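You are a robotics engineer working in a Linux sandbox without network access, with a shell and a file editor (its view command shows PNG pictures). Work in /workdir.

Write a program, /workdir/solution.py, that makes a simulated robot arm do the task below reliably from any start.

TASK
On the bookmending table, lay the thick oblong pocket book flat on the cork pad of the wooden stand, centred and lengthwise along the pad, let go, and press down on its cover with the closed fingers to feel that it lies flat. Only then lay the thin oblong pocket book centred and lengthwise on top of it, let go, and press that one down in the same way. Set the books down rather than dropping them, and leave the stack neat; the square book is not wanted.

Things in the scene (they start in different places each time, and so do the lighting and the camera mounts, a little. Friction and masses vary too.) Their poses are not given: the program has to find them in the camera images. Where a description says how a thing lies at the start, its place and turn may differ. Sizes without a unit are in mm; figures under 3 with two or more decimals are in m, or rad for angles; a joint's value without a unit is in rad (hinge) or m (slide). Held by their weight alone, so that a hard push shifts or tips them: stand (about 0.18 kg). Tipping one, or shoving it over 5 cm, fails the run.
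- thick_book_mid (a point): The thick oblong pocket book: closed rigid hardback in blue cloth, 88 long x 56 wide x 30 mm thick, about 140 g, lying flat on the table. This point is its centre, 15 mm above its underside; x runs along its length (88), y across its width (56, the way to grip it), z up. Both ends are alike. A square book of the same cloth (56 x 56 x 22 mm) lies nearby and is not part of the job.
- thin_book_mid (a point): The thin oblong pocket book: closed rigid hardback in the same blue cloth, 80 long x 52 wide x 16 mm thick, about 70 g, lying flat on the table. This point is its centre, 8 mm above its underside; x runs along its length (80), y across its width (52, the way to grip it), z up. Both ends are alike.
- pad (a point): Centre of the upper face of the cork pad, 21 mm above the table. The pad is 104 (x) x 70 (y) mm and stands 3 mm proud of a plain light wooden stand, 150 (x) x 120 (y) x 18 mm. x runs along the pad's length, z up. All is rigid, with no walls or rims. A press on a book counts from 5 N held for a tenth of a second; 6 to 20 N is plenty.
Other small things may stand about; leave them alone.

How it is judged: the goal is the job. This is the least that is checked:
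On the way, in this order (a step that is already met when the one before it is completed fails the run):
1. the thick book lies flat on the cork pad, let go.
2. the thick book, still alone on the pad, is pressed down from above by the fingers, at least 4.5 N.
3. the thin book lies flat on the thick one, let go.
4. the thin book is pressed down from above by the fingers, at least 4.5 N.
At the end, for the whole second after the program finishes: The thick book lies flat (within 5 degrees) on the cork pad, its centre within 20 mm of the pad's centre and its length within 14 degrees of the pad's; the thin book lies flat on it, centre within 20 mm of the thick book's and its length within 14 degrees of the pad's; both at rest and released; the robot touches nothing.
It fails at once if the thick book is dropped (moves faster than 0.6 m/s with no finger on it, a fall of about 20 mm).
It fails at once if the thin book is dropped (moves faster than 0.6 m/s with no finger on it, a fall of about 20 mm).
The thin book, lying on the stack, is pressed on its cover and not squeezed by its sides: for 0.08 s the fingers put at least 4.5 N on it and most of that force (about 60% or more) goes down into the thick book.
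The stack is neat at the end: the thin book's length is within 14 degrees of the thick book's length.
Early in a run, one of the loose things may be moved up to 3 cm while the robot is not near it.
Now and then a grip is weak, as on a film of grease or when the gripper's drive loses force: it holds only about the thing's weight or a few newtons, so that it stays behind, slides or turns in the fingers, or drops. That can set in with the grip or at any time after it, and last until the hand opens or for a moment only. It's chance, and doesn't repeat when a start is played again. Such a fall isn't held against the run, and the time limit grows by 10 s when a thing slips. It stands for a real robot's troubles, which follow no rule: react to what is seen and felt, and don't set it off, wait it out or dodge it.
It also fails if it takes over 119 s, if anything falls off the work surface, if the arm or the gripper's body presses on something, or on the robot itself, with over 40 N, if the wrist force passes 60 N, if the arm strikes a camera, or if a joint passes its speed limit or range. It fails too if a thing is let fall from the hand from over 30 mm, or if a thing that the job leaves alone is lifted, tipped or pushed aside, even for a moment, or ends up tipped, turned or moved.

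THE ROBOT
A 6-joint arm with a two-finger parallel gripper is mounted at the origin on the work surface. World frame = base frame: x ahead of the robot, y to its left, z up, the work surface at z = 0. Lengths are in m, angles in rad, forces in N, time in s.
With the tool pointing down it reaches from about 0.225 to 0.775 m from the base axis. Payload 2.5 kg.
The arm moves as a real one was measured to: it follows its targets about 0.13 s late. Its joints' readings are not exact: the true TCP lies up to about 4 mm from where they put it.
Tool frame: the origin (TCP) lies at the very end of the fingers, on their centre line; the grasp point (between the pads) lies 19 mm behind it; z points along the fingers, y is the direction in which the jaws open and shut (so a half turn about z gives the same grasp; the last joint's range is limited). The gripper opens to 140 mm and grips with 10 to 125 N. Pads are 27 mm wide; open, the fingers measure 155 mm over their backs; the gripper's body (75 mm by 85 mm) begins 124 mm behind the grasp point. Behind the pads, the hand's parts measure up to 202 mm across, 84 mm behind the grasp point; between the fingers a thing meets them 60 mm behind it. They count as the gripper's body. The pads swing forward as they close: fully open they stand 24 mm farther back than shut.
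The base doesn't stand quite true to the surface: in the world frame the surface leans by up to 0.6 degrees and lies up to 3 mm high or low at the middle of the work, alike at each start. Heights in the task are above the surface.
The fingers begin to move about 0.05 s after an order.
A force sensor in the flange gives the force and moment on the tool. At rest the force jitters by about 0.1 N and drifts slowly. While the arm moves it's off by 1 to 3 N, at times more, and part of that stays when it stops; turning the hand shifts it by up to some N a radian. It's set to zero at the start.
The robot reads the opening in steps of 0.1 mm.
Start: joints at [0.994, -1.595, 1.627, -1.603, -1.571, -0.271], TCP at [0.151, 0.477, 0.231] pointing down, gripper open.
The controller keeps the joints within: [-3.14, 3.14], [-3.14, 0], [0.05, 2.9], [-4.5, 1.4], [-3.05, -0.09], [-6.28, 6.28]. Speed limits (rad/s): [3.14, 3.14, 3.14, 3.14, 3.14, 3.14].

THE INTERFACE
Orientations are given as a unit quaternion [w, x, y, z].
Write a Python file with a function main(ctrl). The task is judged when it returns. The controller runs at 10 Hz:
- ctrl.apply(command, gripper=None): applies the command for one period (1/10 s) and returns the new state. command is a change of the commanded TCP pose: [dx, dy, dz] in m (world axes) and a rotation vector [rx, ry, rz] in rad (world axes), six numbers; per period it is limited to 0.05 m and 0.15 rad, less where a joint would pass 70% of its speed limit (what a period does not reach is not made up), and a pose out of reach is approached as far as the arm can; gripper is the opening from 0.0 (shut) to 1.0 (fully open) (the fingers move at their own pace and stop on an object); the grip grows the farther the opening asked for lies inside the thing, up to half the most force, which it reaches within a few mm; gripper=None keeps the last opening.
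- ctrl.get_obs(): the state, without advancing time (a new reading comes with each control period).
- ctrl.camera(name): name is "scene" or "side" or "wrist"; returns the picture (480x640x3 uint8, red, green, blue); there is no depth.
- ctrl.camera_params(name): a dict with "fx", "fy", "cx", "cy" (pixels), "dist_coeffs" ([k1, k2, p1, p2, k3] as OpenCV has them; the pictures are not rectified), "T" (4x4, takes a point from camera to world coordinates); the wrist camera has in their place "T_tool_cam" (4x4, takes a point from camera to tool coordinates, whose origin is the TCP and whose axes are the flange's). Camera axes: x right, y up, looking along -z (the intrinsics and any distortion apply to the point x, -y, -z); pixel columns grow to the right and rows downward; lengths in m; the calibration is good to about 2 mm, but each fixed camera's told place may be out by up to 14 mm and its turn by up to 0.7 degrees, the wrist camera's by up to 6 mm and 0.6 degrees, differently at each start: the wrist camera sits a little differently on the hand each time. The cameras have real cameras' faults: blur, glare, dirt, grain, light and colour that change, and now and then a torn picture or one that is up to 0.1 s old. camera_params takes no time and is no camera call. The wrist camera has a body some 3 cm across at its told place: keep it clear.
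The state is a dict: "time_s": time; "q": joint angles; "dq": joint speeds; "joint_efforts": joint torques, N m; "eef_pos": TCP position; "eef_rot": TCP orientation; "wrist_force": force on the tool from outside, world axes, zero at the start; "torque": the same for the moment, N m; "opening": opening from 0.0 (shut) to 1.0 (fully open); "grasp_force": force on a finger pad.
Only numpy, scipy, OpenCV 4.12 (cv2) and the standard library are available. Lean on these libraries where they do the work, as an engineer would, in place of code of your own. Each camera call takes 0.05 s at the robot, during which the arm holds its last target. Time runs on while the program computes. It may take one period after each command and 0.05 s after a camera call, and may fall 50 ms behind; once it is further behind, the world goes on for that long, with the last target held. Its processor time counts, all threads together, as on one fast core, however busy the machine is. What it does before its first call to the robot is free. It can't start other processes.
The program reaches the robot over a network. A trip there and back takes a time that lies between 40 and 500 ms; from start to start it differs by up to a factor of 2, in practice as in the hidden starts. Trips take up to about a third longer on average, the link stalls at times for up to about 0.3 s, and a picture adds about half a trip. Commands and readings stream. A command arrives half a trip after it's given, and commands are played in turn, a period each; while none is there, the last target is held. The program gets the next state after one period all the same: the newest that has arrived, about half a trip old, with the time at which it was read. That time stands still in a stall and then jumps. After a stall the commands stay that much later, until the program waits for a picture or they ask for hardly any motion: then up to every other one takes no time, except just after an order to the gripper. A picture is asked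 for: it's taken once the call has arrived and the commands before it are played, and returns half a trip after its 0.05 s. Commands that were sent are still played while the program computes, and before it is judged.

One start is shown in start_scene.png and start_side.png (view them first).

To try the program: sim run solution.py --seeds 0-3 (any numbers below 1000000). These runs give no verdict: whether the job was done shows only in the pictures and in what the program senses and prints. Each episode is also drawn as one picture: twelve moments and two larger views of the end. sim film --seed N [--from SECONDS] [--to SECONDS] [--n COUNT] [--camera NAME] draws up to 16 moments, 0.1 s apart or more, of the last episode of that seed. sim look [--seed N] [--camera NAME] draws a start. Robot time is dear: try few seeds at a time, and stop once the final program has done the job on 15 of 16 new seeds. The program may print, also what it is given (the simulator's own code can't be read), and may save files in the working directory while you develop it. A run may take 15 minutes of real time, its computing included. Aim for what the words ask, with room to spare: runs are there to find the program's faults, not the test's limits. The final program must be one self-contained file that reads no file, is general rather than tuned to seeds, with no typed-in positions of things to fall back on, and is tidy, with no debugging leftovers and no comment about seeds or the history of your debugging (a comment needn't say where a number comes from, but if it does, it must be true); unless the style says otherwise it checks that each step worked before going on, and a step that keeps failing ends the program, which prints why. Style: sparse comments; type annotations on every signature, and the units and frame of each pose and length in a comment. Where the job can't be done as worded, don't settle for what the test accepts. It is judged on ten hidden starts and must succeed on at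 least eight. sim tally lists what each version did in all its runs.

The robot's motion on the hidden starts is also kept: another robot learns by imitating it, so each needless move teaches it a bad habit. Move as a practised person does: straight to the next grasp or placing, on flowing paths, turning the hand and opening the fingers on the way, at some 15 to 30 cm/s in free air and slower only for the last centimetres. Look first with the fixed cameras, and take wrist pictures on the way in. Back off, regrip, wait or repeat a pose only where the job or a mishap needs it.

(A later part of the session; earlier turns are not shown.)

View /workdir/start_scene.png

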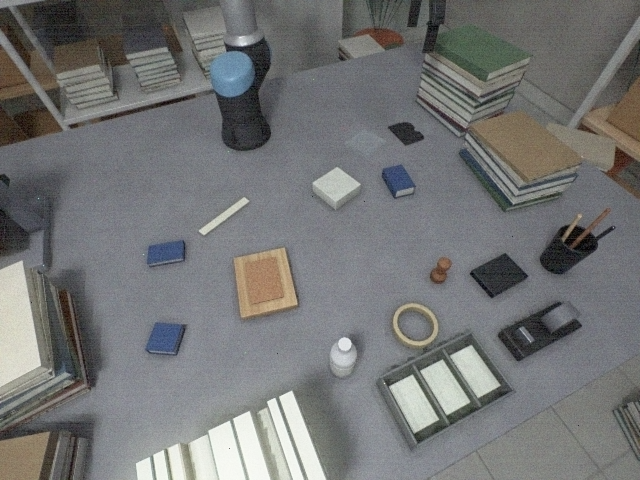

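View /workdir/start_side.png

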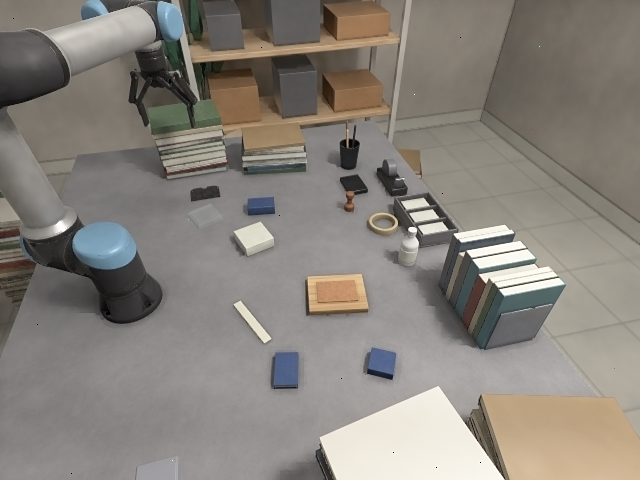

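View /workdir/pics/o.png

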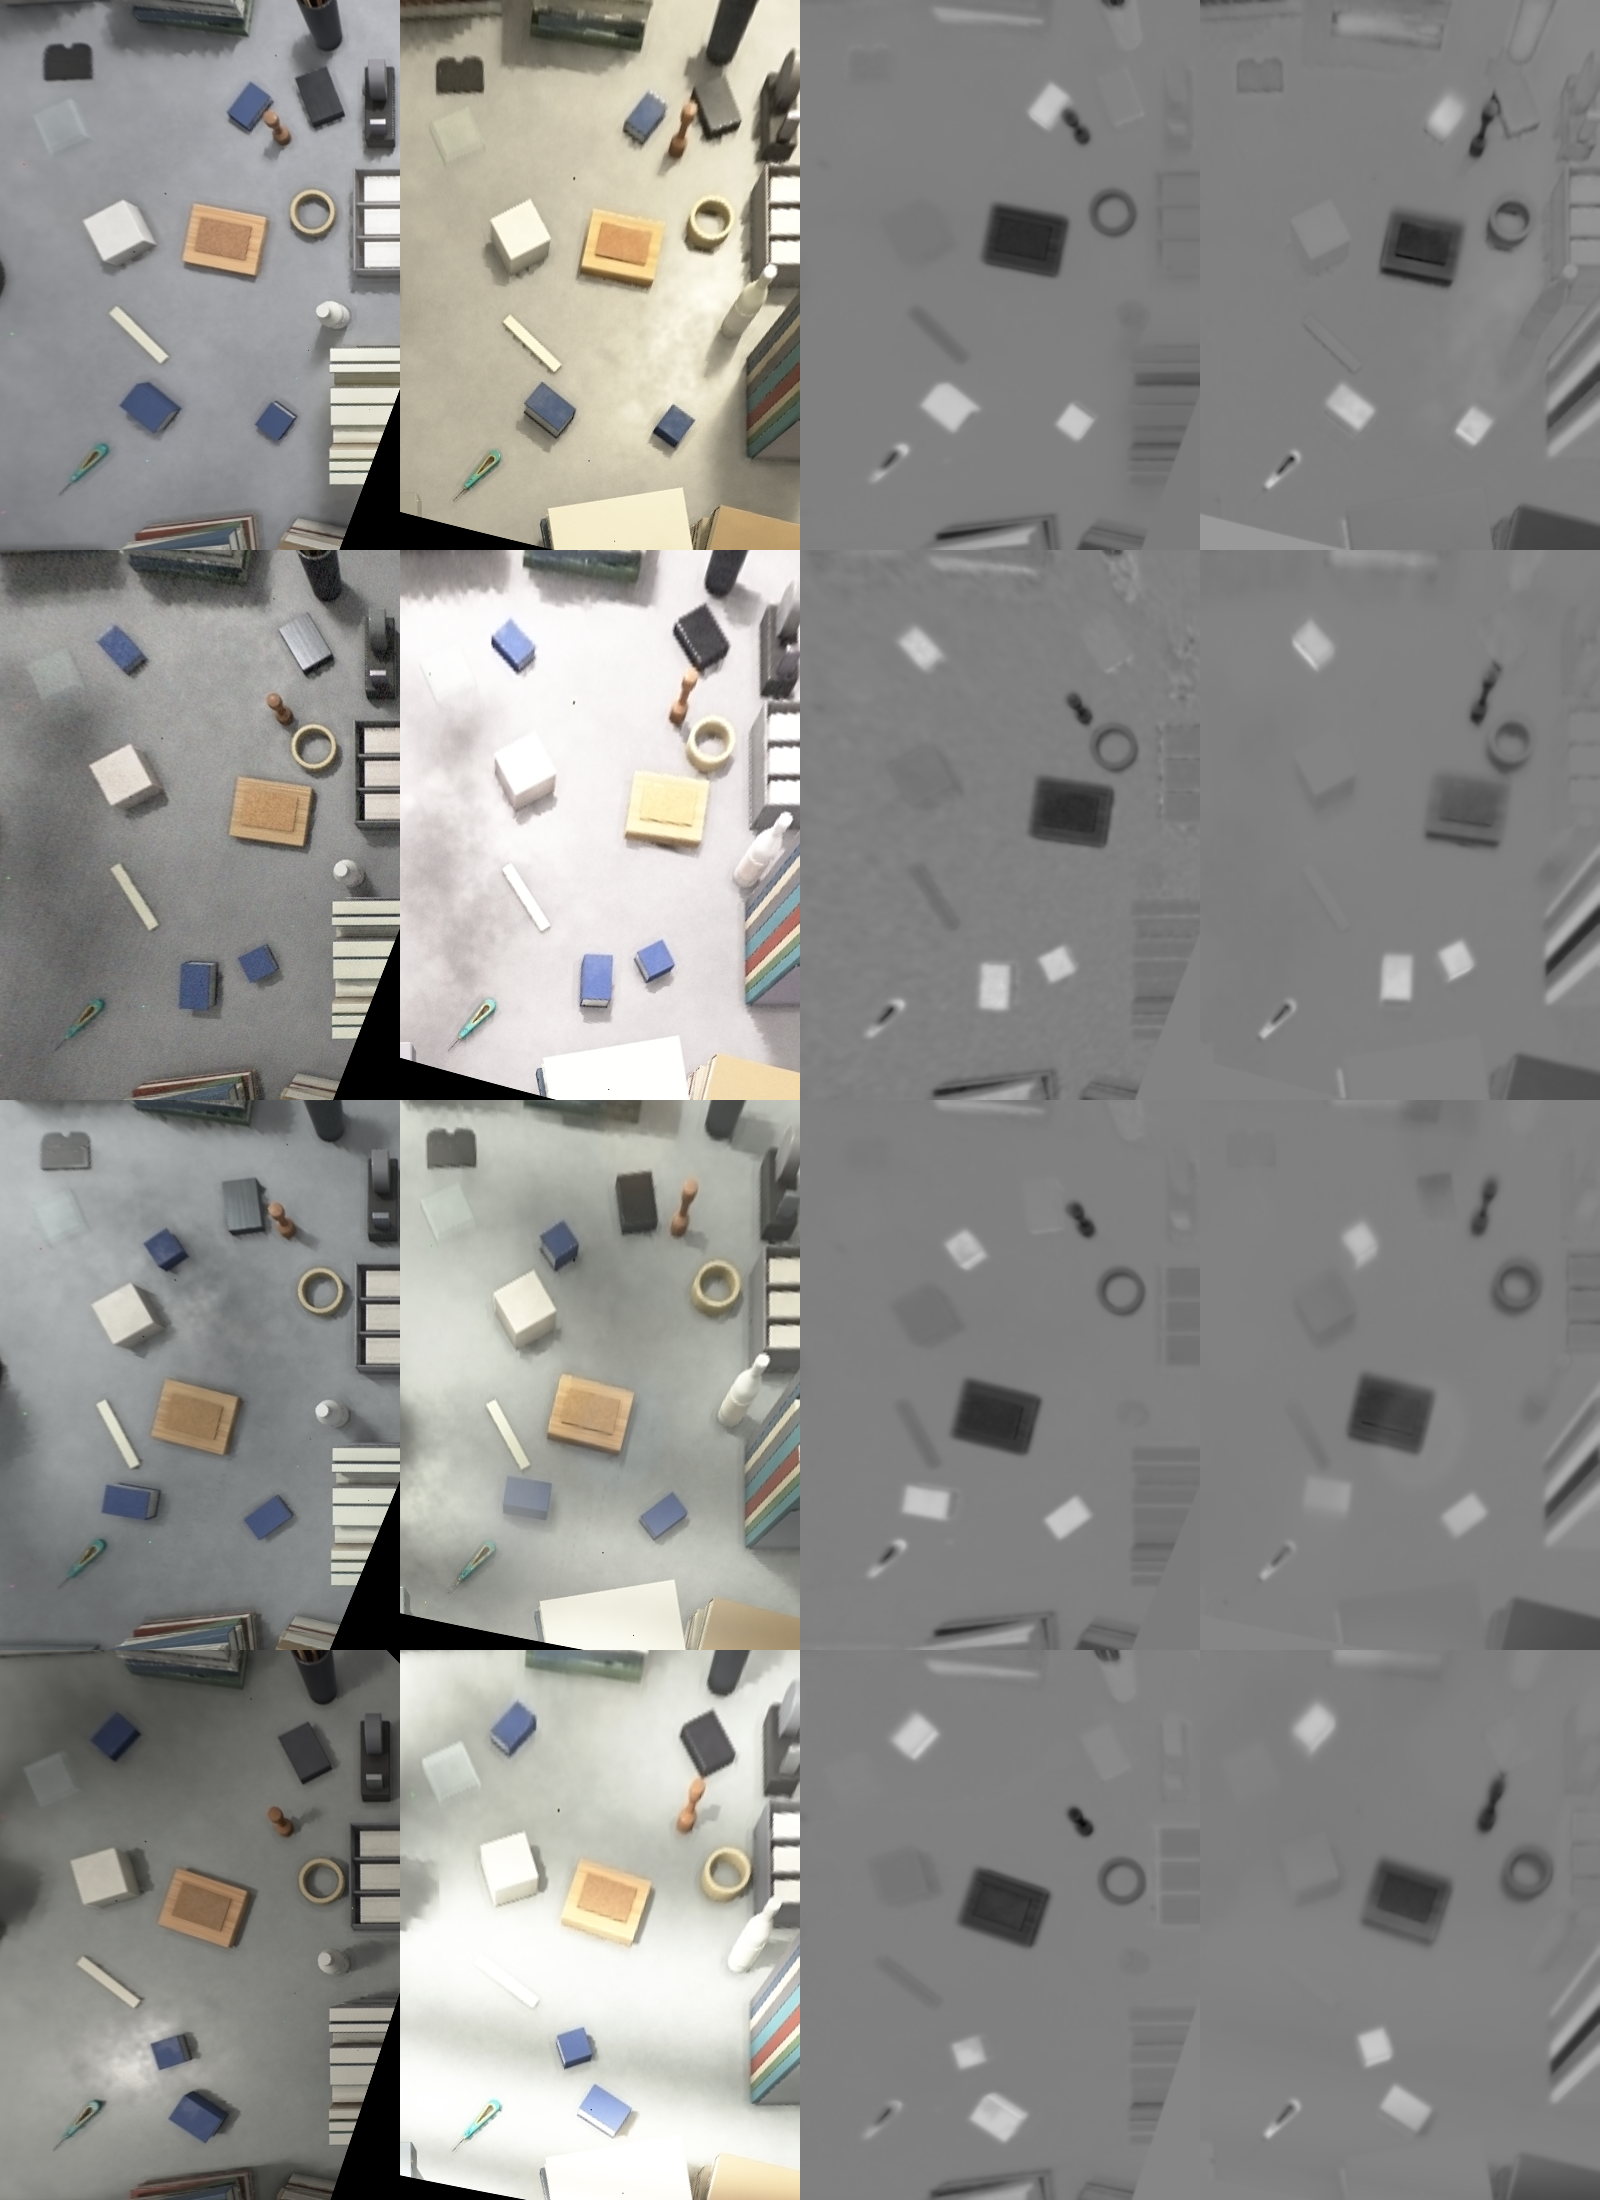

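```bash
cd /workdir; cat > vis.py <<'E'
from __future__ import annotations

from dataclasses import dataclass
from itertools import permutations
from typing import Any, Callable

import cv2
import numpy as np
from scipy.optimize import least_squares
from scipy.spatial.transform import Rotation
from scipy.special import expit

cv2.setNumThreads(1)
Array = np.ndarray

# Length, width and thickness in m.
THICK = np.array([0.088, 0.056, 0.030])
THIN = np.array([0.080, 0.052, 0.016])
SQUARE = np.array([0.056, 0.056, 0.022])
STAND = np.array([0.150, 0.120, 0.018])
PAD_TOP = 0.021  # m above the table

CORNERS = np.array([[x, y, z] for x in (-.5, .5) for y in (-.5, .5) for z in (-.5, .5)])
# Corner indices, anticlockwise seen from outside; the top face comes first.
FACES = np.array([[1, 5, 7, 3], [4, 6, 7, 5], [0, 1, 3, 2], [2, 3, 7, 6], [0, 4, 5, 1], [0, 2, 6, 4]])


@dataclass
class Box:
    size: Array  # m, along its own axes
    pos: Array  # centre, m, world frame
    rot: Rotation  # own axes to world
    misfit: float = 1.0  # share of the picture's contrast that the fit leaves unexplained

    @property
    def yaw(self) -> float:
        """Heading of the long axis, rad, world frame."""
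        axis = self.rot.apply([1.0, 0.0, 0.0])
        return float(np.arctan2(axis[1], axis[0]))

    def corners(self) -> Array:
        return self.pos + self.rot.apply(CORNERS * self.size)


def turn(yaw: float) -> Rotation:
    return Rotation.from_rotvec([0.0, 0.0, yaw])


class View:
    """A white-balanced picture and its camera; `pose` takes camera to world coordinates (m)."""

    def __init__(self, image: Array, params: dict[str, Any], pose: Array) -> None:
        self.matrix = np.array([[params["fx"], 0, params["cx"]], [0, params["fy"], params["cy"]], [0, 0, 1]])
        self.dist = np.asarray(params["dist_coeffs"], float)
        self.origin = pose[:3, 3]
        self.axes = pose[:3, :3] * [1, -1, -1]
        self.raw = image
        rgb = cv2.GaussianBlur(image, (0, 0), 0.7).astype(np.float32)
        sample = rgb[4::8, 4::8].reshape(-1, 3)
        sample = sample[(sample.sum(1) > np.percentile(sample.sum(1), 35)) & (sample.max(1) < 250)] + 1
        self.rgb = rgb / np.median(sample / sample.mean(1, keepdims=True), axis=0)
        red, green, blue = cv2.split(self.rgb)
        self.light = (red + green + blue) / 3
        self.chroma = blue - (red + green) / 2
        level = cv2.blur(self.light, (3, 3)) + 12
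        self.blue = cv2.GaussianBlur(np.minimum(blue - red, 1.6 * (blue - green)), (0, 0), 1.0) / level
        self.wood = cv2.GaussianBlur(red - blue, (0, 0), 1.0) / level

    def project(self, points: Array) -> Array:
        """World points (m) to pixels."""
        local = (points - self.origin) @ self.axes
        return cv2.projectPoints(local, np.zeros(3), np.zeros(3), self.matrix, self.dist)[0][:, 0]

    def lift(self, pixels: Array, height: float) -> Array:
        """Pixels to world points (m) on the level plane z = height."""
        flat = cv2.undistortPoints(pixels.reshape(-1, 1, 2).astype(float), self.matrix, self.dist)[:, 0]
        rays = np.column_stack([flat, np.ones(len(flat))]) @ self.axes.T
        return self.origin + rays * ((height - self.origin[2]) / np.minimum(rays[:, 2], -1e-3))[:, None]


def blobs(view: View, score: Array, size: Array, floor: float) -> list[Box]:
    """Rough boxes for the patches of a colour whose area suits `size`, resting at z = floor (m)."""
    found = []
    mask = cv2.morphologyEx((score > 0.16).astype(np.uint8), cv2.MORPH_OPEN, np.ones((5, 5), np.uint8))
    for contour in cv2.findContours(mask, cv2.RETR_EXTERNAL, cv2.CHAIN_APPROX_SIMPLE)[0]:
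        outline = view.lift(contour, floor + size[2])[:, :2].astype(np.float32)
        centre, (a, b), angle = cv2.minAreaRect(outline)
        area = cv2.contourArea(outline)
        if 0.35 < area / (size[0] * size[1]) < 2.6 and min(a, b) > 0.55 * size[1] and 0.15 < np.hypot(*centre) < 0.85 and centre[0] > 0:
            yaw = np.radians(angle) + (np.pi / 2 if b > a else 0.0)
            found.append(Box(size, np.array([*centre, floor + size[2] / 2]), turn(yaw)))
    return found


def fit_box(view: View, guess: Box, free: tuple[int, ...] = (0, 1, 5), margin: int = 10, usable: Array | None = None) -> Box:
    outline = view.project(guess.corners())
    region = np.zeros(view.light.shape, np.uint8)
    hull = cv2.convexHull(np.round(outline).astype(np.int32))
    cv2.fillConvexPoly(region, hull, 1)
    cv2.polylines(region, [hull], True, 1, 2 * margin)
    if usable is not None:
        region &= usable
    rows, cols = np.nonzero(region)
    if len(rows) < 200:
        return Box(guess.size, guess.pos, guess.rot)
    pick = np.random.default_rng(0).permutation(len(rows))[:2500]
    rows, cols = rows[pick], cols[pick]
    pixels = np.column_stack([cols, rows]).astype(np.float32)
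    data = np.column_stack([view.chroma[rows, cols], 0.2 * view.light[rows, cols]])
    ground = np.column_stack([np.ones(len(rows)), (pixels - pixels.mean(0)) / 50])
    spread = np.linalg.norm(data - data.mean(0)) + 1e-6

    def moved(x: Array) -> Box:
        step = np.zeros(6)
        step[list(free)] = x
        return Box(guess.size, guess.pos + step[:3] * 1e-3, Rotation.from_rotvec(step[3:] * 0.02) * guess.rot)

    def residual(x: Array) -> Array:
        quads = view.project(moved(x).corners())[FACES]
        edges = np.roll(quads, -1, 1) - quads
        normals = edges[..., ::-1] * [1, -1] / (np.linalg.norm(edges, axis=2, keepdims=True) + 1e-9)
        facing = np.einsum("fej,fej->f", normals, quads.mean(1, keepdims=True) - quads) > 0
        depth = normals[facing] @ pixels.T - (normals * quads).sum(2)[facing][..., None]
        cover = expit(depth / 0.7).prod(1).T
        basis = np.hstack([cover, ground * (1 - cover.sum(1, keepdims=True))])
        colours = np.linalg.solve(basis.T @ basis + 0.05 * np.eye(basis.shape[1]), basis.T @ data)
        return (basis @ colours - data).ravel() / spread

    result = least_squares(residual, np.zeros(len(free)), method="lm", x_scale=1.0, xtol=1e-3, ftol=1e-3, max_nfev=15 * (len(free) + 1))
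    box = moved(result.x)
    box.misfit = 2 * result.cost
    return box
E
cat > dev2.py <<'E'
import pickle,glob,time
from vis import *
D=[pickle.load(open(f,'rb')) for f in sorted(glob.glob('data/s*.pkl'))]
tiles=[]
def tile(v,b,s=40):
    c=v.project(b.pos[None])[0]; M=np.array([[3,0,120-3*c[0]],[0,3,120-3*c[1]]])
    t=cv2.warpAffine(v.raw,M,(240,240)); q=v.project(b.corners())*3+M[:,2]
    for f in FACES[:1]: cv2.polylines(t,[np.round(q[f]*16).astype('i4')],True,(255,0,0),1,cv2.LINE_AA,4)
    return t
for k,d in enumerate(D):
  row=[]
  for n in ('scene','side'):
    t0=time.process_time()
    v=View(d[n],d[n+'_p'],d[n+'_p']['T'])
    for b in sorted(blobs(v,v.blue,THIN,0),key=lambda b:b.pos[1]):
        fs=[min((fit_box(v,Box(s,np.array([*b.pos[:2],s[2]/2]),turn(b.yaw+a))) for a in (0,)),key=lambda f:f.misfit) for s in (THICK,THIN,SQUARE)]
        i=np.argmin([f.misfit for f in fs])
        print(k,n,fs[i].pos.round(3),round(np.degrees(fs[i].yaw)%180),[round(f.misfit,3) for f in fs],i)
        row.append(tile(v,fs[i]))
    for b in blobs(v,v.wood,STAND,0):
        f=fit_box(v,b); print(k,n,'stand',f.pos.round(3),round(np.degrees(f.yaw)%180),round(f.misfit,3))
        if f.misfit<.2: row.append(tile(v,f))
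    print('   t',time.process_time()-t0)
  tiles.append(np.hstack((row+[np.zeros((240,240,3),'u1')]*8)[:8]))
cv2.imwrite('pics/o.png',np.vstack(tiles[:8])[...,::-1])
E
OMP_NUM_THREADS=1 python3 dev2.py
```

```text
0 scene [ 0.491 -0.281  0.011] 15 [np.float64(0.374), np.float64(0.285), np.float64(0.03)] 2
0 scene [ 0.654 -0.193  0.008] 78 [np.float64(0.109), np.float64(0.027), np.float64(0.315)] 1
0 scene [0.541 0.303 0.015] 86 [np.float64(0.034), np.float64(0.041), np.float64(0.195)] 0
0 scene stand [0.755 0.155 0.009] 148 0.897
0 scene stand [0.636 0.045 0.009] 18 0.029
   t 0.14547782000000004
0 side [ 0.481 -0.292  0.011] 104 [np.float64(0.284), np.float64(0.194), np.float64(0.022)] 2
0 side [ 0.645 -0.206  0.008] 78 [np.float64(0.067), np.float64(0.024), np.float64(0.07)] 1
0 side [0.533 0.287 0.015] 86 [np.float64(0.034), np.float64(0.051), np.float64(0.039)] 0
0 side stand [0.624 0.027 0.009] 18 0.063
   t 0.12476754000000001
1 scene [ 0.648 -0.293  0.011] 144 [np.float64(0.377), np.float64(0.296), np.float64(0.043)] 2
1 scene [ 0.398 -0.265  0.015] 141 [np.float64(0.031), np.float64(0.124), np.float64(0.256)] 0
1 scene [0.594 0.345 0.008] 54 [np.float64(0.227), np.float64(0.188), np.float64(0.34)] 1
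1 scene stand [0.722 0.125 0.009] 69 0.895
1 scene stand [0.547 0.073 0.009] 169 0.035
   t 0.13580920900000004
1 side [ 0.649 -0.298  0.011] 54 [np.float64(0.267), np.float64(0.201), np.float64(0.062)] 2
1 side [ 0.399 -0.268  0.015] 141 [np.float64(0.065), np.float64(0.092), np.float64(0.267)] 0
1 side [0.593 0.328 0.008] 53 [np.float64(0.14), np.float64(0.055), np.float64(0.115)] 1
1 side stand [0.545 0.061 0.009] 168 0.03
   t 0.13262705000000008
2 scene [ 0.461 -0.334  0.008] 25 [np.float64(0.075), np.float64(0.053), np.float64(0.136)] 1
2 scene [ 0.621 -0.239  0.015] 34 [np.float64(0.035), np.float64(0.076), np.float64(0.283)] 0
2 scene [0.467 0.276 0.011] 141 [np.float64(0.302), np.float64(0.23), np.float64(0.04)] 2
2 scene stand [0.724 0.161 0.009] 153 0.87
2 scene stand [0.493 0.051 0.009] 169 0.039
   t 0.16285549
2 side [ 0.467 -0.335  0.008] 26 [np.float64(0.086), np.float64(0.04), np.float64(0.192)] 1
2 side [ 0.625 -0.241  0.015] 34 [np.float64(0.067), np.float64(0.075), np.float64(0.17)] 0
2 side [0.471 0.264 0.011] 50 [np.float64(0.148), np.float64(0.123), np.float64(0.067)] 2
2 side stand [0.497 0.043 0.009] 169 0.029
   t 0.14094862000000008
3 scene [ 0.479 -0.298  0.015] 162 [np.float64(0.043), np.float64(0.044), np.float64(0.226)] 0
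3 scene [ 0.654 -0.269  0.008] 124 [np.float64(0.111), np.float64(0.026), np.float64(0.31)] 1
3 scene [0.471 0.331 0.011] 96 [np.float64(0.223), np.float64(0.135), np.float64(0.042)] 2
3 scene stand [0.713 0.137 0.009] 70 0.837
3 scene stand [ 0.607 -0.039  0.009] 164 0.029
   t 0.16956782999999986
3 side [ 0.493 -0.298  0.015] 162 [np.float64(0.03), np.float64(0.127), np.float64(0.339)] 0
3 side [ 0.67  -0.267  0.008] 124 [np.float64(0.066), np.float64(0.034), np.float64(0.224)] 1
3 side [0.484 0.333 0.011] 94 [np.float64(0.18), np.float64(0.095), np.float64(0.042)] 2
3 side stand [ 0.621 -0.036  0.009] 164 0.035
   t 0.14781628000000002
4 scene [ 0.494 -0.32   0.015] 87 [np.float64(0.04), np.float64(0.082), np.float64(0.363)] 0
4 scene [ 0.613 -0.277  0.011] 26 [np.float64(0.369), np.float64(0.285), np.float64(0.038)] 2
4 scene [0.335 0.358 0.008] 132 [np.float64(0.077), np.float64(0.033), np.float64(0.081)] 1
4 scene stand [0.64  0.028 0.009] 172 0.039
   t 0.11998287000000007
4 side [ 0.492 -0.309  0.015] 88 [np.float64(0.031), np.float64(0.057), np.float64(0.181)] 0
4 side [ 0.611 -0.267  0.011] 116 [np.float64(0.293), np.float64(0.207), np.float64(0.03)] 2
4 side [0.328 0.372 0.008] 131 [np.float64(0.106), np.float64(0.026), np.float64(0.089)] 1
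4 side stand [0.634 0.036 0.009] 172 0.144
   t 0.12874076999999984
5 scene [ 0.565 -0.313  0.008] 82 [np.float64(0.074), np.float64(0.051), np.float64(0.277)] 1
5 scene [ 0.493 -0.167  0.015] 50 [np.float64(0.044), np.float64(0.071), np.float64(0.279)] 0
5 scene [0.487 0.303 0.011] 93 [np.float64(0.207), np.float64(0.127), np.float64(0.034)] 2
5 scene stand [0.732 0.083 0.009] 70 0.819
5 scene stand [0.522 0.042 0.009] 12 0.027
   t 0.1852373599999999
5 side [ 0.549 -0.326  0.008] 83 [np.float64(0.078), np.float64(0.027), np.float64(0.111)] 1
5 side [ 0.476 -0.18   0.015] 49 [np.float64(0.031), np.float64(0.055), np.float64(0.161)] 0
5 side [0.463 0.29  0.011] 91 [np.float64(0.053), np.float64(0.044), np.float64(0.028)] 2
5 side stand [0.5   0.027 0.009] 12 0.023
   t 0.12361909000000004
6 scene [ 0.513 -0.307  0.015] 20 [np.float64(0.033), np.float64(0.056), np.float64(0.197)] 0
6 scene [ 0.633 -0.148  0.008] 106 [np.float64(0.084), np.float64(0.036), np.float64(0.315)] 1
6 scene [0.464 0.269 0.011] 101 [np.float64(0.249), np.float64(0.175), np.float64(0.039)] 2
6 scene stand [0.739 0.1   0.009] 171 0.816
6 scene stand [0.578 0.067 0.009] 176 0.045
   t 0.16362241000000033
6 side [ 0.516 -0.294  0.015] 19 [np.float64(0.034), np.float64(0.051), np.float64(0.28)] 0
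6 side [ 0.638 -0.138  0.008] 105 [np.float64(0.059), np.float64(0.025), np.float64(0.116)] 1
6 side [0.472 0.278 0.011] 99 [np.float64(0.131), np.float64(0.093), np.float64(0.029)] 2
6 side stand [0.583 0.076 0.009] 175 0.037
6 side stand [0.738 0.109 0.009] 85 0.625
   t 0.14720328000000027
7 scene [ 0.416 -0.252  0.008] 9 [np.float64(0.086), np.float64(0.03), np.float64(0.074)] 1
7 scene [ 0.624 -0.22   0.015] 57 [np.float64(0.032), np.float64(0.066), np.float64(0.342)] 0
7 scene [0.478 0.297 0.011] 95 [np.float64(0.239), np.float64(0.15), np.float64(0.027)] 2
7 scene stand [0.744 0.073 0.009] 156 0.9
7 scene stand [0.557 0.048 0.009] 169 0.031
   t 0.16465352000000033
7 side [ 0.42  -0.25   0.008] 9 [np.float64(0.079), np.float64(0.036), np.float64(0.232)] 1
7 side [ 0.628 -0.215  0.015] 57 [np.float64(0.053), np.float64(0.089), np.float64(0.127)] 0
7 side [0.475 0.296 0.011] 94 [np.float64(0.137), np.float64(0.118), np.float64(0.046)] 2
7 side stand [0.554 0.048 0.009] 170 0.034
   t 0.13628249999999964
8 scene [ 0.439 -0.256  0.008] 75 [np.float64(0.077), np.float64(0.034), np.float64(0.209)] 1
8 scene [ 0.589 -0.231  0.011] 22 [np.float64(0.381), np.float64(0.288), np.float64(0.04)] 2
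8 scene [0.533 0.219 0.015] 167 [np.float64(0.065), np.float64(0.086), np.float64(0.179)] 0
8 scene stand [ 0.627 -0.059  0.009] 11 0.043
   t 0.13085990999999986
8 side [ 0.436 -0.256  0.008] 76 [np.float64(0.091), np.float64(0.033), np.float64(0.124)] 1
8 side [ 0.586 -0.23   0.011] 113 [np.float64(0.292), np.float64(0.203), np.float64(0.038)] 2
8 side [0.528 0.217 0.015] 168 [np.float64(0.063), np.float64(0.107), np.float64(0.315)] 0
8 side stand [ 0.621 -0.062  0.009] 12 0.033
   t 0.11419907000000018
9 scene [ 0.632 -0.286  0.008] 37 [np.float64(0.092), np.float64(0.03), np.float64(0.2)] 1
9 scene [ 0.359 -0.253  0.015] 170 [np.float64(0.027), np.float64(0.042), np.float64(0.152)] 0
9 scene [0.426 0.255 0.011] 125 [np.float64(0.178), np.float64(0.133), np.float64(0.039)] 2
9 scene stand [0.741 0.168 0.009] 153 0.874
9 scene stand [ 0.487 -0.082  0.009] 166 0.022
   t 0.1422061699999997
9 side [ 0.629 -0.276  0.008] 37 [np.float64(0.069), np.float64(0.031), np.float64(0.12)] 1
9 side [ 0.354 -0.243  0.015] 171 [np.float64(0.108), np.float64(0.132), np.float64(0.256)] 0
9 side [0.418 0.269 0.011] 122 [np.float64(0.154), np.float64(0.111), np.float64(0.053)] 2
9 side stand [ 0.48  -0.071  0.009] 167 0.041
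   t 0.1294981100000001
10 scene [ 0.495 -0.384  0.015] 147 [np.float64(0.047), np.float64(0.131), np.float64(0.338)] 0
10 scene [ 0.437 -0.255  0.011] 18 [np.float64(0.293), np.float64(0.239), np.float64(0.068)] 2
10 scene [0.321 0.385 0.008] 48 [np.float64(0.093), np.float64(0.026), np.float64(0.187)] 1
10 scene stand [0.746 0.089 0.009] 165 0.904
10 scene stand [0.504 0.036 0.009] 162 0.051
   t 0.21976788999999997
10 side [ 0.508 -0.369  0.015] 147 [np.float64(0.047), np.float64(0.09), np.float64(0.349)] 0
10 side [ 0.449 -0.24   0.011] 108 [np.float64(0.276), np.float64(0.189), np.float64(0.033)] 2
10 side [0.326 0.408 0.008] 48 [np.float64(0.064), np.float64(0.025), np.float64(0.061)] 1
10 side stand [0.514 0.055 0.009] 163 0.072
   t 0.1460312899999998
```

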